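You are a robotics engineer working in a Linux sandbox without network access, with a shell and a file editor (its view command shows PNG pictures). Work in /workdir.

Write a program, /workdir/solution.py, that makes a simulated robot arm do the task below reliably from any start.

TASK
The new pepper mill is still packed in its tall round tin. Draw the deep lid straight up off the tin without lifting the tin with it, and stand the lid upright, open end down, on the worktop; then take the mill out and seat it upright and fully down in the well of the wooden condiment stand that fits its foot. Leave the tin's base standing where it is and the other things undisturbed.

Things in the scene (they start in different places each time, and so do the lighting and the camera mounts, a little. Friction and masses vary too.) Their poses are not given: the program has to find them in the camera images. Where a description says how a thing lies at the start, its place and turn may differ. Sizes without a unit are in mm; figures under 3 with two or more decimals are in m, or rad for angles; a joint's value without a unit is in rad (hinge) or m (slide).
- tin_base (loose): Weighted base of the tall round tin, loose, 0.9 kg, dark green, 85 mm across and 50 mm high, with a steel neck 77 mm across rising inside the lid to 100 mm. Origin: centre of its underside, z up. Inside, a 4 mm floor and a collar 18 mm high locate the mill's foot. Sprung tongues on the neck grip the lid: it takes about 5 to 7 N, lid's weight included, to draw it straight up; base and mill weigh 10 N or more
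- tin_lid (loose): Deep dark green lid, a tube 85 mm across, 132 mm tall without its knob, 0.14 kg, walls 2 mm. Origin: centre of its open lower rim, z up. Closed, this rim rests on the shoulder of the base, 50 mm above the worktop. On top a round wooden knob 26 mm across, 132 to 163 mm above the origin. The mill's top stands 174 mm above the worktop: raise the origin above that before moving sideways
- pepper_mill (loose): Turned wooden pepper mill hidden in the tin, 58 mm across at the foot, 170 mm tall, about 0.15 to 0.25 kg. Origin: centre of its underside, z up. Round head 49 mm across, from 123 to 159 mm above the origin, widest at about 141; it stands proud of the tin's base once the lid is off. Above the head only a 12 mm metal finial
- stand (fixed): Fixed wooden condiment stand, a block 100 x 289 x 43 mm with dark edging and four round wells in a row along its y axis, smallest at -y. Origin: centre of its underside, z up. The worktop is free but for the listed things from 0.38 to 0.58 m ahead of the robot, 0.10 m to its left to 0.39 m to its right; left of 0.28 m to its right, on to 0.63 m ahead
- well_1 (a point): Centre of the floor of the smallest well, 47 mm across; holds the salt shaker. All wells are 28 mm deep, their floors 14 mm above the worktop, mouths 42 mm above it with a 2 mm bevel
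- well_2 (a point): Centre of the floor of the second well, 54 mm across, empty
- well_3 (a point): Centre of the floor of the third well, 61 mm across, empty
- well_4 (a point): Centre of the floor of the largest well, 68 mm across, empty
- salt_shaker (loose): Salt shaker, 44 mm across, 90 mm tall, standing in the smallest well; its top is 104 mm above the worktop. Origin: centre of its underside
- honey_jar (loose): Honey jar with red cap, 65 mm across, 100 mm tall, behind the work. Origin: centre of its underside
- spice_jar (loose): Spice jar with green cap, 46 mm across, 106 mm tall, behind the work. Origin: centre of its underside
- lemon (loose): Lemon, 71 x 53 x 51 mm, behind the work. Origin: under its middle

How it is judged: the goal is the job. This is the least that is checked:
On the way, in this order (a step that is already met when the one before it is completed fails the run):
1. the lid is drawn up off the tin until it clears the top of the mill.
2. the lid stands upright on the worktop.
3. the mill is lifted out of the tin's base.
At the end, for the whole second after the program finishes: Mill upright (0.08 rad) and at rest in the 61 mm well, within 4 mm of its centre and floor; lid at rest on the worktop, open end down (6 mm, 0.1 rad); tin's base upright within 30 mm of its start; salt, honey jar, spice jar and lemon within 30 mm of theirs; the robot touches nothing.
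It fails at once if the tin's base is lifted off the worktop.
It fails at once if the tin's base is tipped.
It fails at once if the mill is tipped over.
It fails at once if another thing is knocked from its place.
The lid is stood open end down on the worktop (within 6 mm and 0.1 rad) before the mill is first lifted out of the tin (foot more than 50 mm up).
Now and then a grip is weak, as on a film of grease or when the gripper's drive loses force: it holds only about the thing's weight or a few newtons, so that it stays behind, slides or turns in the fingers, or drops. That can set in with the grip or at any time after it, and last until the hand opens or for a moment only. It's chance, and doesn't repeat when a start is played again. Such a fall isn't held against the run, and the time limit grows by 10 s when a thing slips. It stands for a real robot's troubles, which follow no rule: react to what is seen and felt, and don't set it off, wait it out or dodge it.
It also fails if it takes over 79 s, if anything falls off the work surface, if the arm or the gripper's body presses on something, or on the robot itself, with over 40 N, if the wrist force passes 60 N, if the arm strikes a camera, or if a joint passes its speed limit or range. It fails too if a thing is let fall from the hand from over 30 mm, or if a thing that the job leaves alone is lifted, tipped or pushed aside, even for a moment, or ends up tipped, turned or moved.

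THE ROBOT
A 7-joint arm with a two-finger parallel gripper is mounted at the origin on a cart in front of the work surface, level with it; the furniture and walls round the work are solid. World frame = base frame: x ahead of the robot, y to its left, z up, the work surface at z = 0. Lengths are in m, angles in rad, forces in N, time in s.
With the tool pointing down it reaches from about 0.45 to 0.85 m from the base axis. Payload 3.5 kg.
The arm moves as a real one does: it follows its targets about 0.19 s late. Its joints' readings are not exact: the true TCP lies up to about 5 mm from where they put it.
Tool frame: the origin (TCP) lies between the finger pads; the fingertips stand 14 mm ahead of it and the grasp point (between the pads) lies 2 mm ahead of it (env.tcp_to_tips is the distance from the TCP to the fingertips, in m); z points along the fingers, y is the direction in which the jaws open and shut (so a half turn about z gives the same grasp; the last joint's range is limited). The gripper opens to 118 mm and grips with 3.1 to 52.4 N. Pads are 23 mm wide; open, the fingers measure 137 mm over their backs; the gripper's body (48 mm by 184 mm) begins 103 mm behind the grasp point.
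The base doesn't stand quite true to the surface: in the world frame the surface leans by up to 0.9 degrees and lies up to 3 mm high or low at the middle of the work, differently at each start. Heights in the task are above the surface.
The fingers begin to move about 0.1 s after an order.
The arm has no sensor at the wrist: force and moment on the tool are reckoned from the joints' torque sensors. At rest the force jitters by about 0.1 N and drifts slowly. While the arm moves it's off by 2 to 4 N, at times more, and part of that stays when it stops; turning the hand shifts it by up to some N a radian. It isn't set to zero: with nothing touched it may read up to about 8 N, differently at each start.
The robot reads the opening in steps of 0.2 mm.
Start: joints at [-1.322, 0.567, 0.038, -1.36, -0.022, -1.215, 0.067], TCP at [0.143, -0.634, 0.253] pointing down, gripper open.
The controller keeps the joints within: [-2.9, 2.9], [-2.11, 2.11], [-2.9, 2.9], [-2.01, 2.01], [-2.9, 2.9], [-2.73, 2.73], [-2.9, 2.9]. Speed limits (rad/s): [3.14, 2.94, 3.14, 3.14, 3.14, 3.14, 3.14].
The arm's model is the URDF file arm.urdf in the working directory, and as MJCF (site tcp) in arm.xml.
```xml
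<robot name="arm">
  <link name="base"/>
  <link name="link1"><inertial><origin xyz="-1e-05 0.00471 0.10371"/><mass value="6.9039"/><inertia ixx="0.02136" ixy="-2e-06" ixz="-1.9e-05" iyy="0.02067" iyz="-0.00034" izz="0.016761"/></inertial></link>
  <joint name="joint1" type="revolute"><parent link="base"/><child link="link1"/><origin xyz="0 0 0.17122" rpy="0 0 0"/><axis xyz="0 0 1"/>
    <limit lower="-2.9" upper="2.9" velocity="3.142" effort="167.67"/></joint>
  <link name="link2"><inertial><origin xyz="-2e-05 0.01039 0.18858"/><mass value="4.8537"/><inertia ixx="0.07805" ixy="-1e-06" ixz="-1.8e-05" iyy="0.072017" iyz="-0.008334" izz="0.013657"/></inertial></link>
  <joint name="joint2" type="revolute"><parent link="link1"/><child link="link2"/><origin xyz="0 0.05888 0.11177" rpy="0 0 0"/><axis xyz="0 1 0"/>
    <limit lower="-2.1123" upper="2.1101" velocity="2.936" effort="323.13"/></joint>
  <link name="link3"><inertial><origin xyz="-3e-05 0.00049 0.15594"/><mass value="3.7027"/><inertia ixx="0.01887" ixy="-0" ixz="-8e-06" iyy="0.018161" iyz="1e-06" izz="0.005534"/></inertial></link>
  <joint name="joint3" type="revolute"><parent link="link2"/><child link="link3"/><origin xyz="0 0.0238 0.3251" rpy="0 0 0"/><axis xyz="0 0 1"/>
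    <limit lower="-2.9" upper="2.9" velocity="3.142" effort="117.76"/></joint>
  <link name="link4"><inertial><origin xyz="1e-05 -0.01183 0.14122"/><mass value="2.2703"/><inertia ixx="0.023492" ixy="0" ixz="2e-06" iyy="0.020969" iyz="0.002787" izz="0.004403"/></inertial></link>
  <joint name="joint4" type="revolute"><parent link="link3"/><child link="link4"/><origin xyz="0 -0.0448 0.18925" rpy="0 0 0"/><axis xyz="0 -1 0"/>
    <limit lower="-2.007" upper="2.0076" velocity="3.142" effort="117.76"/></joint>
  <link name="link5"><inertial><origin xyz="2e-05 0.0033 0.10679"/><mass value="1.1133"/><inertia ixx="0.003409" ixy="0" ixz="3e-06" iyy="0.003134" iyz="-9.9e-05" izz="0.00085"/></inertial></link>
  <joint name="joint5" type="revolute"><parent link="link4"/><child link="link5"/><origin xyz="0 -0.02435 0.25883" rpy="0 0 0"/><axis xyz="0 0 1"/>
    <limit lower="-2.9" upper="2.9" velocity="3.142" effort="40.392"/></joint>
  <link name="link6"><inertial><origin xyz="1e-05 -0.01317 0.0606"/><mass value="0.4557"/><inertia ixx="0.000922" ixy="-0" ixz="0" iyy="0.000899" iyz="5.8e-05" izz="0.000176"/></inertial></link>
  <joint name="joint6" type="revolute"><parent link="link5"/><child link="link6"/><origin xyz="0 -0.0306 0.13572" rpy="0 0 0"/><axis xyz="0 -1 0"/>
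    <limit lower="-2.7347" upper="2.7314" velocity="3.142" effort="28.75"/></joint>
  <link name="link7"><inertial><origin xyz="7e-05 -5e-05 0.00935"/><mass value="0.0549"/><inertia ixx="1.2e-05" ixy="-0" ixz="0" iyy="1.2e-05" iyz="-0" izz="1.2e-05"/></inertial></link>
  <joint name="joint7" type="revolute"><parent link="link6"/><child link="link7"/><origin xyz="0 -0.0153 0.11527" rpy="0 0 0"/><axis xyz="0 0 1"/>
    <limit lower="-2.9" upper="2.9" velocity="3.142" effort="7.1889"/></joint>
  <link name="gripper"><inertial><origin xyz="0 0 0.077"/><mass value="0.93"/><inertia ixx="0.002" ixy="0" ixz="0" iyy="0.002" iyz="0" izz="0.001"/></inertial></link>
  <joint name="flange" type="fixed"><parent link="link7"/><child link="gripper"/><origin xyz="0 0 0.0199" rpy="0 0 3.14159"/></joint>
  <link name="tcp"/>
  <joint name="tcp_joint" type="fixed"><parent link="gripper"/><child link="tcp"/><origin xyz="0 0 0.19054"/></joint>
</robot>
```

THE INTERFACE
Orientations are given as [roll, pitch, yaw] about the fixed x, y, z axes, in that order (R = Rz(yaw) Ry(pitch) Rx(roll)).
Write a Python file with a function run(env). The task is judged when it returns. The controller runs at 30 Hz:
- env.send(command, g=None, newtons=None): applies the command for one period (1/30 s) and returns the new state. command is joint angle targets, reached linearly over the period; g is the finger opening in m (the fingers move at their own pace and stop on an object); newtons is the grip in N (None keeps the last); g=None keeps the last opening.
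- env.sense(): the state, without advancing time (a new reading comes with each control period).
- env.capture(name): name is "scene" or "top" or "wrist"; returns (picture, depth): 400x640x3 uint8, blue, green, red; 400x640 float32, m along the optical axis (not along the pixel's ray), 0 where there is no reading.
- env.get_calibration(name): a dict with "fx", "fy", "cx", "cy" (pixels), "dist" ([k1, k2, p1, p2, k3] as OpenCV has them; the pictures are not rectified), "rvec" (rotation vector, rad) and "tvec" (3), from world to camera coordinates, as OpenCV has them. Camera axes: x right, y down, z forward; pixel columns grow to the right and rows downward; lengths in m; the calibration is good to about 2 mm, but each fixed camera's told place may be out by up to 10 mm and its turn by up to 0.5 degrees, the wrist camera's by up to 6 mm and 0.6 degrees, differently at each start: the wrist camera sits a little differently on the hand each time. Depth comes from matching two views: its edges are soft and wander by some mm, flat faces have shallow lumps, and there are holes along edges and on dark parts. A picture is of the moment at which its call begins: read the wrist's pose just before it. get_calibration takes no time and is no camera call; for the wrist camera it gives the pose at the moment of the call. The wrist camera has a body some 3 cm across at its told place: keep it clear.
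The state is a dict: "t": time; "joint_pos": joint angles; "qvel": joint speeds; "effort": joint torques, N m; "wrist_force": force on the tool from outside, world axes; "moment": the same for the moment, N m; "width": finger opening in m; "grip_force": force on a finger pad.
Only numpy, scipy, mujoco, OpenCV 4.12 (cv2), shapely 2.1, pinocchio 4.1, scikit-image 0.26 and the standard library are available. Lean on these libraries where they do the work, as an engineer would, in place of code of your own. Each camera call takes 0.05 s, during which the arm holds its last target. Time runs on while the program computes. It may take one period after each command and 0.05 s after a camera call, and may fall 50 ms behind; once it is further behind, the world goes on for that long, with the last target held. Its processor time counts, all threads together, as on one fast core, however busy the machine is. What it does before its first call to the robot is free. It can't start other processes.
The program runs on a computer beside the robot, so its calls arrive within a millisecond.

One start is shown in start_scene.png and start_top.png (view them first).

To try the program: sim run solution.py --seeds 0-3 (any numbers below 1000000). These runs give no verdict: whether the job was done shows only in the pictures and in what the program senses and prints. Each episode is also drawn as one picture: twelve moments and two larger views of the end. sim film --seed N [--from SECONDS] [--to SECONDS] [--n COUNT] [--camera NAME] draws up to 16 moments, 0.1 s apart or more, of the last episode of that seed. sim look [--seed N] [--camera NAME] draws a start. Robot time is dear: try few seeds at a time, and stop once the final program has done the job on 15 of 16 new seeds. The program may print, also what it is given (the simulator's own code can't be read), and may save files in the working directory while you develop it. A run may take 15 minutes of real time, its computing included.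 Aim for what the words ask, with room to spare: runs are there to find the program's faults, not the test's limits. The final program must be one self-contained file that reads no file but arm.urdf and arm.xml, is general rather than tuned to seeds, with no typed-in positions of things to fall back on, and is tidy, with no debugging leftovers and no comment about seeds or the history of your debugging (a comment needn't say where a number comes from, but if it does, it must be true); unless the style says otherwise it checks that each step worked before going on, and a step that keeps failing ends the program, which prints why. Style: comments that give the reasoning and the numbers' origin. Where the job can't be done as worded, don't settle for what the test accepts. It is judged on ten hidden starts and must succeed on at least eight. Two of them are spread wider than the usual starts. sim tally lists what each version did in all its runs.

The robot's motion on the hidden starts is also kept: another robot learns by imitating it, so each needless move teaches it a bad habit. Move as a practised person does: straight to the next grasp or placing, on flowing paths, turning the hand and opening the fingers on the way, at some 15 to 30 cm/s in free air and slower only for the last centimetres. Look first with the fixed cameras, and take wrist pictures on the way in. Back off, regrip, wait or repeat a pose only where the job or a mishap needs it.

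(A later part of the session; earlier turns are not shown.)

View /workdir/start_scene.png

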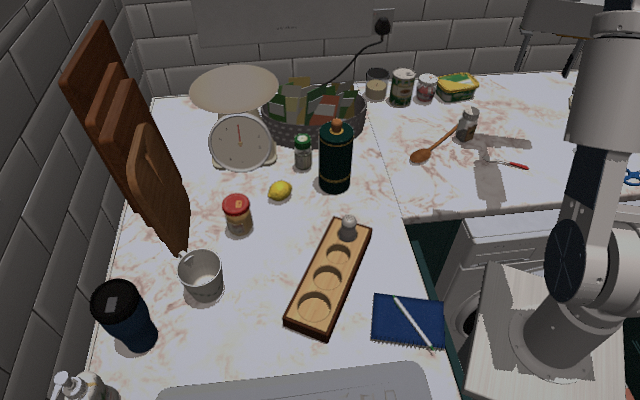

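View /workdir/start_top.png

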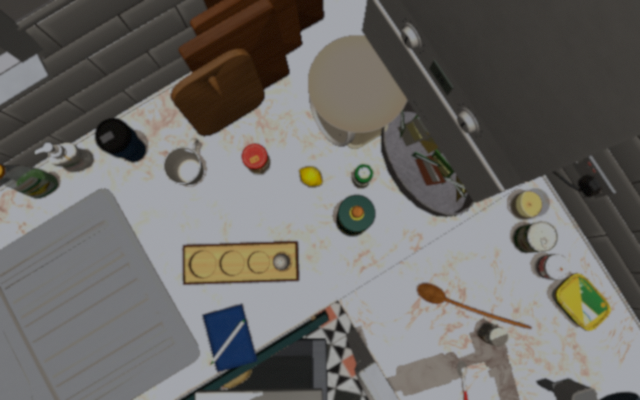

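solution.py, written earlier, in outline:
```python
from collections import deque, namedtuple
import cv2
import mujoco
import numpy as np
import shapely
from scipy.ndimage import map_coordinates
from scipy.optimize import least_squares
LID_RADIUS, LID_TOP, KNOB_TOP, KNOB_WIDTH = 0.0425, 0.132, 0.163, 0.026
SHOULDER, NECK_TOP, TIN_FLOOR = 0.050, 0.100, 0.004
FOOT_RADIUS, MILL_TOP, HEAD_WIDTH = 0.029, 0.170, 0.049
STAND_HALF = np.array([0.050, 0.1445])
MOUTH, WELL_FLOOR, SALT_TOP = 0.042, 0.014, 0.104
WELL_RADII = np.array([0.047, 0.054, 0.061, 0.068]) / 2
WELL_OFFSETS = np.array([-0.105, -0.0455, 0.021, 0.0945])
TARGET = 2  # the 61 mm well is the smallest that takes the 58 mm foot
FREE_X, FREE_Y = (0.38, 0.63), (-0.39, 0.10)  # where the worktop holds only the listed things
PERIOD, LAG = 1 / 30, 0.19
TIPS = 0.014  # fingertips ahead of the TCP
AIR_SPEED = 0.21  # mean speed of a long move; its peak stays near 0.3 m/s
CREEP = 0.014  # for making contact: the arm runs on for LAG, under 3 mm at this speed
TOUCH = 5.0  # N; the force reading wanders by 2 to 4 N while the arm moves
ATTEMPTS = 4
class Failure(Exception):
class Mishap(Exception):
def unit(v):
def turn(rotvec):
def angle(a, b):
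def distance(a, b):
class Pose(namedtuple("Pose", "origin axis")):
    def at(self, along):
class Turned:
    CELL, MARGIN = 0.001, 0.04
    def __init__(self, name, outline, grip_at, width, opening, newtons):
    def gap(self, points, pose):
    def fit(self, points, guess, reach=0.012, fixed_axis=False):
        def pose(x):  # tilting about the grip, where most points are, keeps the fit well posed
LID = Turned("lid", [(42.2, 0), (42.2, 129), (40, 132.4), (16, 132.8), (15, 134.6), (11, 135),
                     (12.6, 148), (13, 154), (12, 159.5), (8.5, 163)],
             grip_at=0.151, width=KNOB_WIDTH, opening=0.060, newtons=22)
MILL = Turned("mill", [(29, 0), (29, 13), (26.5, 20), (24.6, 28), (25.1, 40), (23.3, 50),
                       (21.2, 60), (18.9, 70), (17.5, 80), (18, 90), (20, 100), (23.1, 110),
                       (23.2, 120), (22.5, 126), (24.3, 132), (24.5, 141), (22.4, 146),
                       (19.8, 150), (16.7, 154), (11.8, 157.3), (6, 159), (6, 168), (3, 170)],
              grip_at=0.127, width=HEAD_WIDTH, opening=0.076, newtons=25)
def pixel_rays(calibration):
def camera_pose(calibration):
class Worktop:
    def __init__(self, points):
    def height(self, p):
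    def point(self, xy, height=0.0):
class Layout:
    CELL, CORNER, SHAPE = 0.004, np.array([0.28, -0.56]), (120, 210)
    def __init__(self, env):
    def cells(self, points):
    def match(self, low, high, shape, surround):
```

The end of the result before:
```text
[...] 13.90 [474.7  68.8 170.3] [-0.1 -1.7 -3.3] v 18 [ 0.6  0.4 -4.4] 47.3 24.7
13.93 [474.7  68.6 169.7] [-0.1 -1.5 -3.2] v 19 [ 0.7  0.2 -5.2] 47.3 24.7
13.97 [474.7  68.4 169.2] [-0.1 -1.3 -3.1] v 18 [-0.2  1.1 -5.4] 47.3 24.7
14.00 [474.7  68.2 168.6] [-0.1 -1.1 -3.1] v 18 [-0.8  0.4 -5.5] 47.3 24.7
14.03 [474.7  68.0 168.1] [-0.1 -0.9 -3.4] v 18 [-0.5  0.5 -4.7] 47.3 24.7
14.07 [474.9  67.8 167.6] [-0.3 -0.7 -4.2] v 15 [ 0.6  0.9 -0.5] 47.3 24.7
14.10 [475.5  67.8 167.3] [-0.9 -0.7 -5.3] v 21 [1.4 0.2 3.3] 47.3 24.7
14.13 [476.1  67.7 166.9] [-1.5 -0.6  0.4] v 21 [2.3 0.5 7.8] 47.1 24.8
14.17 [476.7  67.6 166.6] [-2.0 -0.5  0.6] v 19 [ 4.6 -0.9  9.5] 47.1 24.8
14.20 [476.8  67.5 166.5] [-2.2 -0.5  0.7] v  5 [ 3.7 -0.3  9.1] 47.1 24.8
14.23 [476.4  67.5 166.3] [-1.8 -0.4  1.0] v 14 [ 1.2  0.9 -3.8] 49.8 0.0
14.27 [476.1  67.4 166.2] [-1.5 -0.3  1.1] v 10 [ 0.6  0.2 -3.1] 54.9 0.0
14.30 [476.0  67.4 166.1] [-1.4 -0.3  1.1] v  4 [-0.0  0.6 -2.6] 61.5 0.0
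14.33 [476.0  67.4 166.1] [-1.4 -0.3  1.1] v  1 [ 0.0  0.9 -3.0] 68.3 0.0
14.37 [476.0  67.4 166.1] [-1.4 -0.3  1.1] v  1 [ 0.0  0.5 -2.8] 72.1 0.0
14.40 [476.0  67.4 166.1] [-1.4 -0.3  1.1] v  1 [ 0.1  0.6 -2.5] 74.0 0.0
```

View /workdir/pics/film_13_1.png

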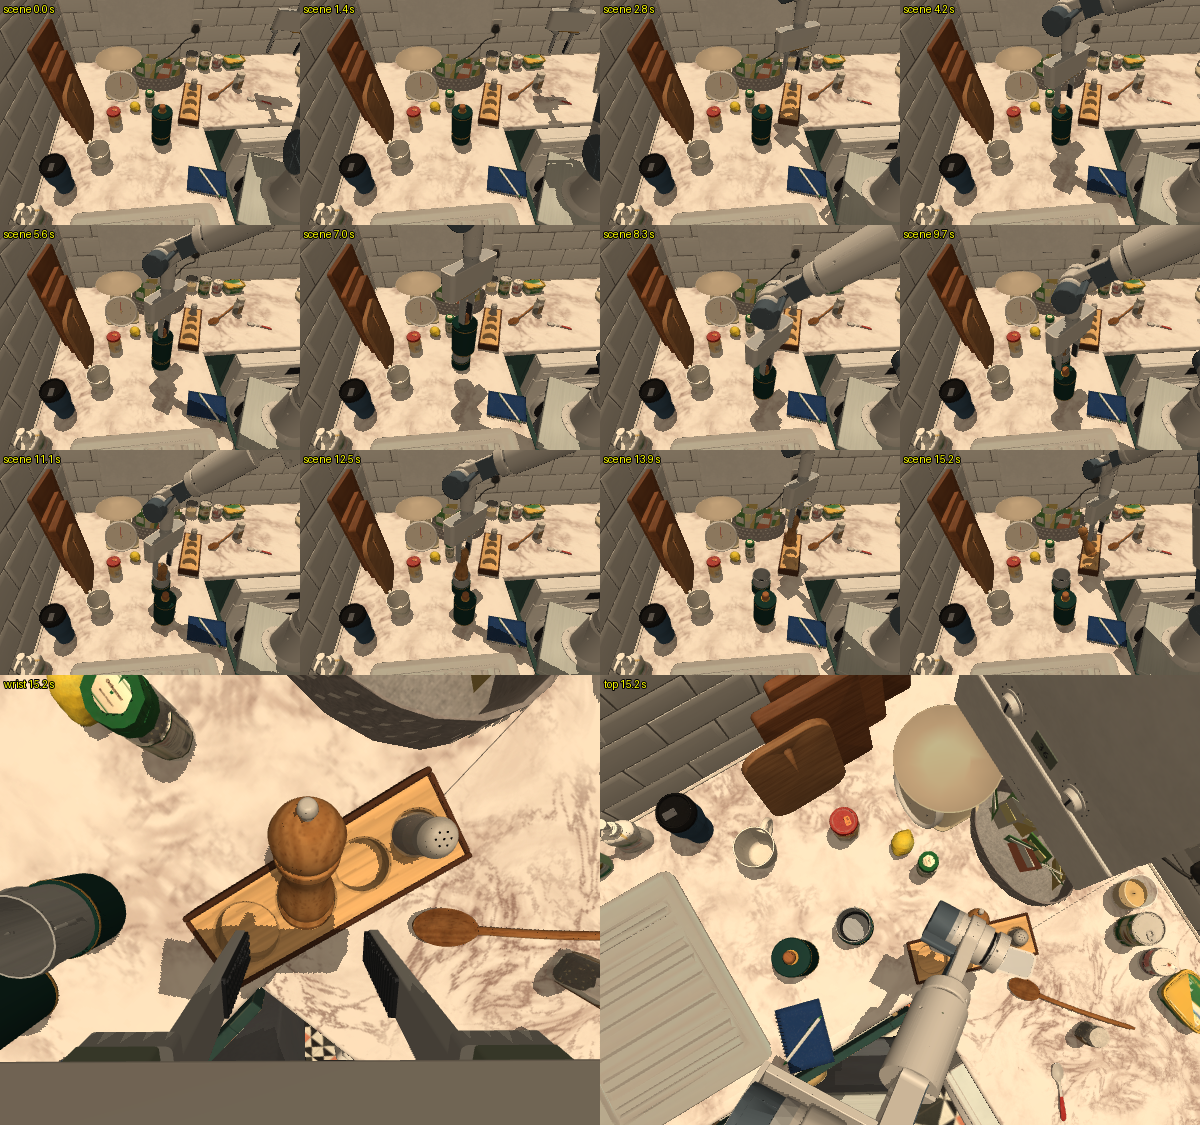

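```bash
cd /workdir; cat > lib.py <<'E'
import pickle,glob,time,numpy as np
from solution import *
np.set_printoptions(precision=1,suppress=True,linewidth=200)
class E:
    def __init__(s,C):s.C=C;s.i=1
    def sense(s):return s.C[s.i][1]
    def get_calibration(s,n):return s.C[0 if n=='top' else s.i][2]
    def capture(s,n):return s.C[0 if n=='top' else s.i][3:5]
def load(f):
    S,C=pickle.load(open(f,'rb'))[:2]
    if 'd/f' in f:C=[l[1:] for l in S if l[1]!='scene' and not(l[1]=='top' and l[0]!='start')];C[:2]=C[1::-1]
    e=E(C);j=Job(e,MODEL);V=[]
    for i in range(2,len(C)):
        if C[i][0]=='wrist':e.i=i;v=j.look();v.rgb=C[i][3];v.s=C[i][1];V.append(v)
    return j,V
E
cat > t6.py <<'E'
from lib import *
ims=[]
for f in('d/r214184345.pkl','d/r214185283.pkl'):
    j,V=load(f);tin=V[0].standing(LID,j.layout.tin,SHOULDER).at(-SHOULDER)
    for i in(1,2,3,4):
        v=V[i];up=v.worktop.up
        b=tin+.004*up if i<4 else v.tcp-.127*up
        P=v.points-b;z=P@up;P=P-np.outer(z,up);k_=np.linalg.norm(P,axis=1)<.0335;P=P[k_,:2]*1e3;z=z[k_]*1e3
        d=unit((v.eye-b)[:2]);print(f,i,'view dir',d)
        for z0,z1 in((10,20),(35,45),(45,55),(55,65),(65,75),(75,90),(90,105),(105,118),(118,126),(135,146),(146,150),(150,154),(154,157),(165,172)):
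            k_=(z>z0)&(z<z1);Q=P[k_];zz=z[k_]-(z0+z1)/2
            if len(Q)<25:continue
            r=least_squares(lambda x:np.r_[np.linalg.norm(Q-x[:2],axis=1)-x[2]-x[3]*zz],[0,0,22,0],loss='cauchy',f_scale=.7)
            print('  ',z0,z1,len(Q),r.x[:3],'side %.1f  front surf %.1f'%(r.x[:2]@[-d[1],d[0]],r.x[:2]@d+r.x[2]))
        ims.append(cv2.resize(cv2.convertScaleAbs(v.rgb,alpha=1.4)[60:340,120:520],None,fx=1.5,fy=1.5,interpolation=cv2.INTER_CUBIC))
cv2.imwrite('a.png',np.vstack([np.hstack(ims[:4]),np.hstack(ims[4:])]))
E
python t6.py
```

View /workdir/a.png

```text
d/r214184345.pkl 1 view dir [0.1 1. ]
   10 20 40 [-0.2 -0.9 31.5] side 0.1  front surf 30.6
   45 55 98 [-0.3  0.2 24.8] side 0.3  front surf 25.0
   55 65 113 [-0.2  0.6 22.2] side 0.3  front surf 22.7
   65 75 80 [ 0.3  1.7 19.3] side -0.1  front surf 21.0
   118 126 36 [ 0.1  7.  18.1] side 0.7  front surf 25.1
   135 146 188 [-0.8  2.4 23.1] side 1.1  front surf 25.4
   146 150 240 [-0.9  1.8 21. ] side 1.1  front surf 22.7
   150 154 326 [-0.7  1.8 18.3] side 0.9  front surf 20.0
   154 157 364 [-0.9  1.7 14.9] side 1.1  front surf 16.5
   165 172 106 [-0.7  2.5  3.6] side 1.0  front surf 6.0
d/r214184345.pkl 2 view dir [0.1 1. ]
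   10 20 52 [ 0.5 -3.9 31.8] side -0.9  front surf 28.0
   45 55 100 [ 0.5  0.  25.1] side -0.5  front surf 25.2
   55 65 313 [ 0.4  1.2 22. ] side -0.3  front surf 23.2
   65 75 327 [ 0.6  1.4 19.7] side -0.5  front surf 21.2
   75 90 251 [ 0.4  2.1 18.3] side -0.2  front surf 20.5
   90 105 102 [-0.3  3.2 19.4] side 0.6  front surf 22.6
   105 118 162 [-0.2  3.3 22.3] side 0.5  front surf 25.6
   118 126 403 [-0.1  1.7 23.6] side 0.3  front surf 25.3
   135 146 1051 [ 0.1  2.8 23.9] side 0.1  front surf 26.7
   146 150 804 [ 0.2  2.7 21. ] side -0.0  front surf 23.7
   150 154 960 [ 0.2  2.6 18.2] side 0.1  front surf 20.9
   154 157 1177 [ 0.1  2.6 14.9] side 0.2  front surf 17.5
   165 172 487 [-0.1  3.5  4.1] side 0.4  front surf 7.6
d/r214184345.pkl 3 view dir [0.9 0.5]
   10 20 147 [-0.9 -0.5 31.4] side -0.1  front surf 30.4
   45 55 105 [ 0.7  1.1 24.1] side 0.6  front surf 25.2
   55 65 75 [-5.7 -1.3 28.1] side 1.5  front surf 22.4
   135 146 205 [-0.1  3.  23.9] side 2.7  front surf 25.2
   146 150 360 [-0.3  3.  20.9] side 2.8  front surf 22.0
   150 154 480 [-0.4  3.  18.1] side 2.8  front surf 19.2
   154 157 544 [-0.4  3.1 14.7] side 2.9  front surf 15.7
   165 172 158 [-0.2  3.9  3.9] side 3.5  front surf 5.5
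d/r214184345.pkl 4 view dir [ 1.  -0.2]
   10 20 156 [ 1.5 -2.8 27.1] side -2.3  front surf 29.2
   35 45 143 [ 1.6 -2.3 26.3] side -1.8  front surf 28.4
   45 55 303 [ 1.2 -1.9 24.6] side -1.6  front surf 26.3
   55 65 311 [ 1.2 -1.8 22.1] side -1.5  front surf 23.7
   65 75 231 [ 1.6 -2.  19.3] side -1.6  front surf 21.3
   75 90 147 [ 2.3 -2.1 17.2] side -1.5  front surf 19.9
   105 118 52 [ 4.7 -2.  19.2] side -0.8  front surf 24.2
   118 126 236 [-0.3 -0.5 23.7] side -0.6  front surf 23.5
   135 146 749 [ 0.8 -0.4 23.5] side -0.2  front surf 24.4
   146 150 702 [ 0.8 -0.1 20.4] side 0.1  front surf 21.2
   150 154 860 [ 0.6 -0.  17.4] side 0.1  front surf 18.0
   154 157 1235 [ 0.6 -0.2 13.6] side -0.1  front surf 14.2
   165 172 341 [ 0.7 -0.1  3.3] side 0.1  front surf 4.1
d/r214185283.pkl 1 view dir [ 0.5 -0.8]
   55 65 74 [ 1.1 -0.3 22.2] side 0.8  front surf 23.1
   65 75 128 [ 0.8  0.4 20.5] side 0.9  front surf 20.6
   75 90 88 [ 0.8  1.  20. ] side 1.2  front surf 19.5
   105 118 43 [ 3.3 -2.2 21.6] side 1.6  front surf 25.2
   118 126 95 [ 3.5 -2.2 21.3] side 1.7  front surf 25.1
   135 146 232 [ 3.3 -0.8 23.2] side 2.3  front surf 25.6
   146 150 164 [ 3.5 -1.  20.5] side 2.4  front surf 23.2
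   150 154 220 [ 3.6 -0.9 17.7] side 2.6  front surf 20.3
   154 157 275 [ 3.6 -0.9 14.3] side 2.5  front surf 17.0
   165 172 79 [ 4.7 -1.5  3.4] side 3.2  front surf 7.2
d/r214185283.pkl 2 view dir [ 0.5 -0.8]
   55 65 31 [ 3.3  0.5 22.3] side 3.1  front surf 23.6
   65 75 227 [ 3.3  0.9 20.4] side 3.3  front surf 21.4
   75 90 325 [ 3.6  0.3 18.9] side 3.2  front surf 20.6
   90 105 257 [ 3.9 -0.5 20.2] side 3.0  front surf 22.7
   105 118 348 [ 4.1 -0.4 23.1] side 3.3  front surf 25.6
   118 126 450 [ 4.2  0.1 22.9] side 3.6  front surf 25.0
   135 146 949 [ 4.5 -0.7 23.5] side 3.4  front surf 26.5
   146 150 584 [ 4.4 -0.3 20.9] side 3.5  front surf 23.4
   150 154 612 [ 4.5 -0.3 17.9] side 3.7  front surf 20.6
   154 157 731 [ 4.4 -0.5 14.5] side 3.5  front surf 17.3
   165 172 220 [ 5.5 -1.   3.5] side 4.1  front surf 7.2
d/r214185283.pkl 3 view dir [ 0.9 -0.5]
   10 20 28 [-2.5  1.9 31.5] side 0.3  front surf 28.3
   45 55 109 [ 1.9 -0.5 24.1] side 0.5  front surf 26.0
   55 65 166 [ 2.3 -0.5 21.6] side 0.7  front surf 23.9
   65 75 130 [ 2.9 -0.6 19. ] side 1.0  front surf 21.8
   75 90 44 [ 3.4 -0.2 17.6] side 1.5  front surf 20.6
   118 126 81 [ 4.1 -1.6 22. ] side 0.7  front surf 26.3
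   135 146 320 [ 3.1 -1.  23.9] side 0.7  front surf 27.1
   146 150 276 [ 2.9 -0.8 21.2] side 0.7  front surf 24.1
   150 154 383 [ 3.1 -1.  18.3] side 0.7  front surf 21.4
   154 157 426 [ 3.4 -1.  14.9] side 0.9  front surf 18.3
d/r214185283.pkl 4 view dir [ 1. -0.]
   10 20 163 [ 0.9  1.3 25.2] side 1.4  front surf 26.1
   35 45 136 [-1.4  0.7 27.1] side 0.7  front surf 25.7
   45 55 277 [-1.3  0.7 25.1] side 0.6  front surf 23.8
   55 65 289 [-0.8  0.8 22.6] side 0.7  front surf 21.7
   65 75 229 [-0.4  0.3 20.1] side 0.3  front surf 19.7
   75 90 139 [ 0.1 -0.3 18.6] side -0.2  front surf 18.6
   105 118 65 [ 2.7 -0.6 20.9] side -0.5  front surf 23.6
   118 126 215 [-1.3 -0.1 24.4] side -0.1  front surf 23.1
   135 146 831 [ 0.7 -0.3 23.6] side -0.3  front surf 24.4
   146 150 651 [ 0.6 -0.4 20.2] side -0.3  front surf 20.8
   150 154 865 [ 0.7 -0.4 17.2] side -0.4  front surf 17.9
   154 157 1311 [ 0.5 -0.4 13.1] side -0.4  front surf 13.6
   165 172 339 [ 1.6 -0.9  3.2] side -0.8  front surf 4.8
```

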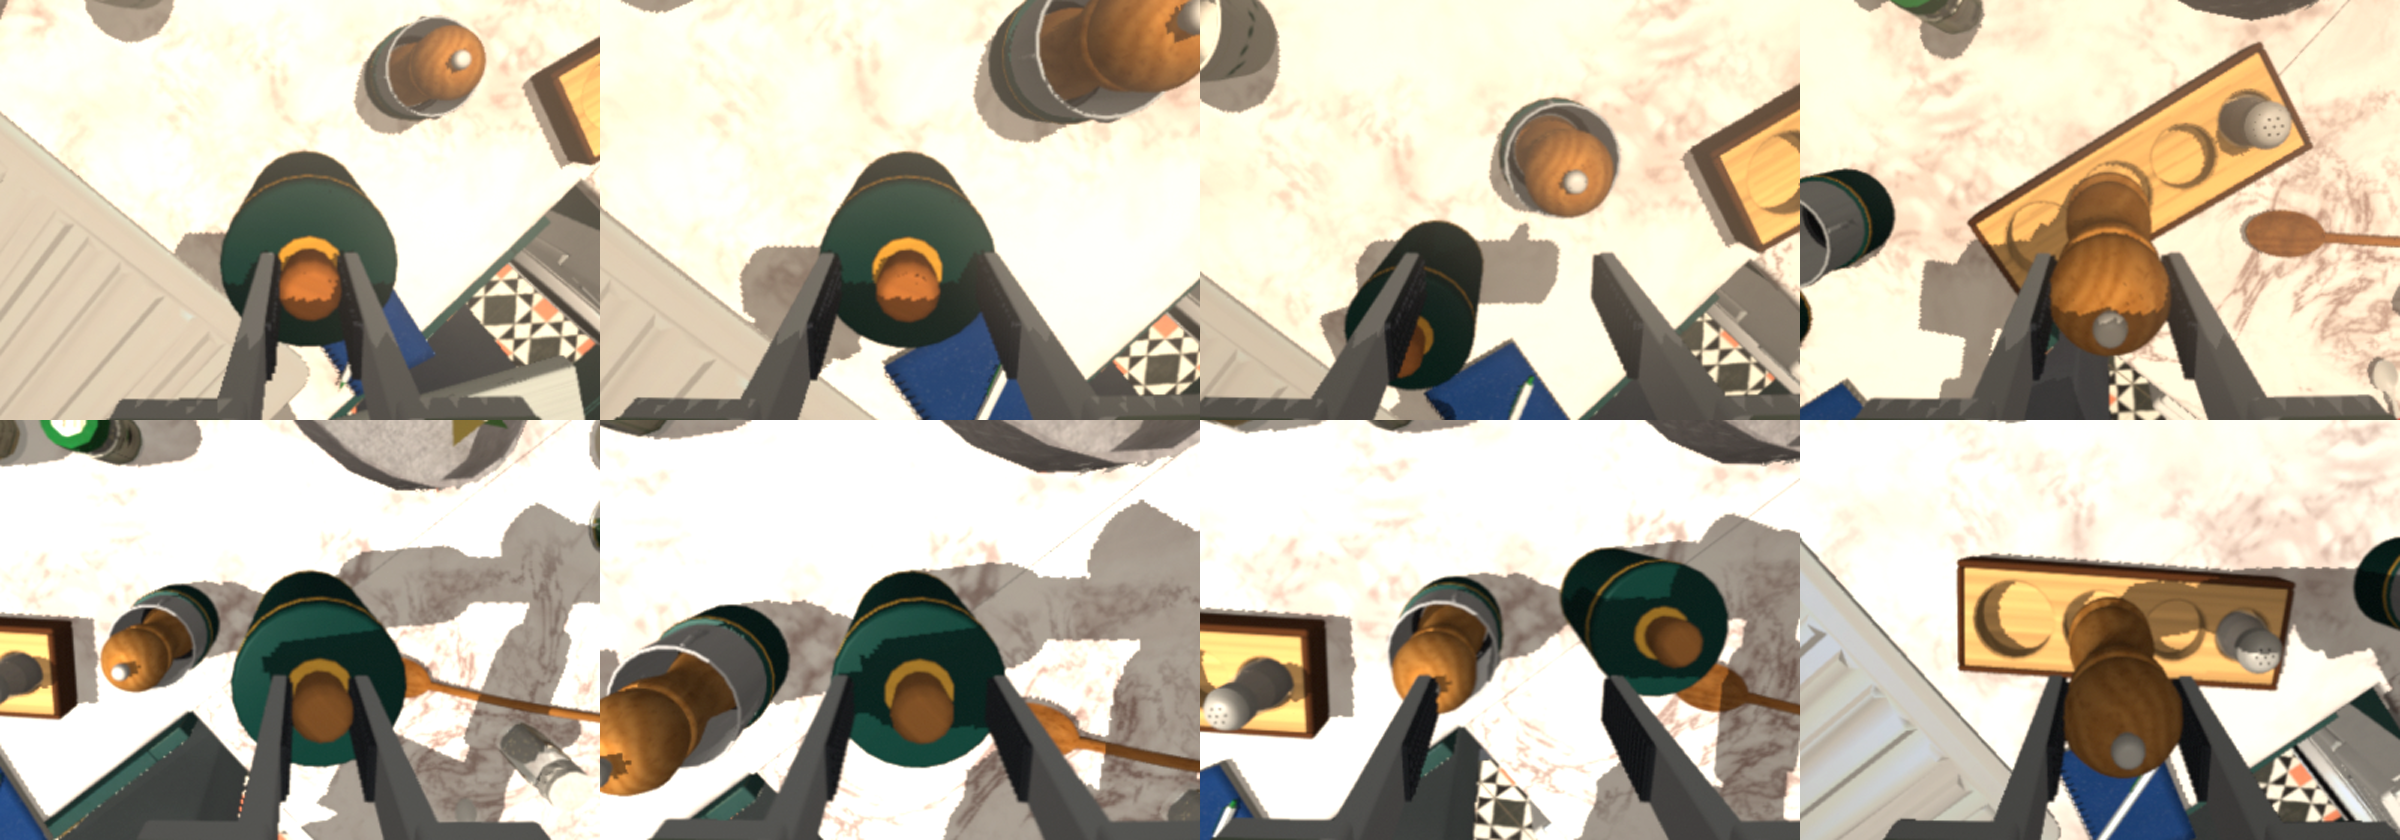

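```bash
cd /workdir; cat > t7.py <<'E'
from lib import *
Zs=np.array([8,13,17,22,30,38,46,54,62,70,80,90,100,110,118,122,126,132,137,141,146,150,154,157.]);R0=np.interp(Zs,[13,22,40,80,115,141,153,157],[29,26,26.5,18.5,24,24.5,18,12]);nZ=len(Zs)
sets=[];D=[]
for n,f in enumerate(('d/r214184345.pkl','d/r214185283.pkl')):
    j,V=load(f);tin=V[0].standing(LID,j.layout.tin,SHOULDER).at(-SHOULDER);S=pickle.load(open(f,'rb'))[0]
    g=[s for s,*_ in S if s['grip_force']>5 and s['width']>.04][2];tg,Rg=j.arm.forward(g['joint_pos'])
    up=V[3].worktop.up;b=tin+.004*up;foot=Rg.T@(b-tg);D.append((j,V,foot))
    for i in(3,4):
        v=V[i];o=b if i==3 else v.tcp+v.hand@foot
        P=(v.points-o)*1e3;P=P[(np.linalg.norm(P[:,:2],axis=1)<33)&(P[:,2]<157)&(P[:,2]>(30 if i==3 else 8))];sets.append((P,n,i))
def res(Q,t,Rr,o):
    a=unit(np.r_[t,1]);v=Q-o;z=v@a;r=np.linalg.norm(v-z[:,None]*a,axis=1);zz=np.arange(0,159,.25);sl=np.gradient(np.interp(zz,Zs,Rr),.25)
    return (r-np.interp(z,Zs,Rr))/np.sqrt(1+np.interp(z,zz,sl)**2)
def f(x):return np.concatenate([res(P,x[3*k:3*k+2]/100,x[12:],[0,0,x[3*k+2] if i==4 else 0]) for k,(P,n,i) in enumerate(sets)]+[.3*(x[12:]-R0)])
r=least_squares(f,np.r_[np.zeros(12),R0],loss='cauchy',f_scale=.7);print(r.x[:12].reshape(4,3));print(list(zip(r.x[12:].round(1).tolist(),Zs.tolist())))
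T=Turned('m',[(29,0)]+list(zip(r.x[12:],Zs))+[(6,159),(6,168),(3,170)],.127,0,0,0)
for j,V,foot in D:
    for t in(MILL,T):p=j.in_hand(V[4],t);print(foot*1e3,V[4].hand.T@(p.origin-V[4].tcp)*1e3,V[4].hand.T@(p.at(.141)-V[4].tcp)*1e3)
j,V=load('d/f1799213782562.pkl');tin=V[0].standing(LID,j.layout.tin,SHOULDER).at(-SHOULDER)
print(V[7].hand.T@(tin+.004*V[0].worktop.up-V[7].tcp)*1e3)
for v in V[7:]:p=T.fit(v.points,Pose(v.tcp+.139*v.hand[:,2],-v.hand[:,2]))[0];print(v.hand.T@(p.origin-v.tcp)*1e3)
E
python t7.py
```

```text
[[   2.2    2.5 -228.2]
 [   2.3    2.7    0.3]
 [   3.2   -1.7   -2.1]
 [   2.8   -2.3    0.2]]
[(30.9, 8.0), (28.8, 13.0), (26.8, 17.0), (26.8, 22.0), (27.4, 30.0), (27.5, 38.0), (26.1, 46.0), (24.0, 54.0), (22.2, 62.0), (20.2, 70.0), (18.7, 80.0), (19.2, 90.0), (21.3, 100.0), (23.2, 110.0), (24.0, 118.0), (23.0, 122.0), (22.9, 126.0), (24.0, 132.0), (24.5, 137.0), (24.3, 141.0), (22.1, 146.0), (19.6, 150.0), (16.6, 154.0), (11.8, 157.0)]
[ -2.1   4.1 127.7] [  0.9   3.1 127.8] [  0.7  -0.2 -13.2]
[ -2.1   4.1 127.7] [ -2.1   3.  127.5] [  0.8  -0.2 -13.4]
[ -4.7  -2.  127.8] [ -1.3  -1.7 128. ] [  0.7   0.4 -12.9]
[ -4.7  -2.  127.8] [ -4.2  -1.3 127.8] [  0.9   0.4 -13.1]
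[ -2.1  -1.5 137.9]
[ -2.1  -1.6 138. ]
[ -1.8  -1.7 138. ]
[ -2.   -1.7 138. ]
[ -1.8  -1.8 138. ]
```

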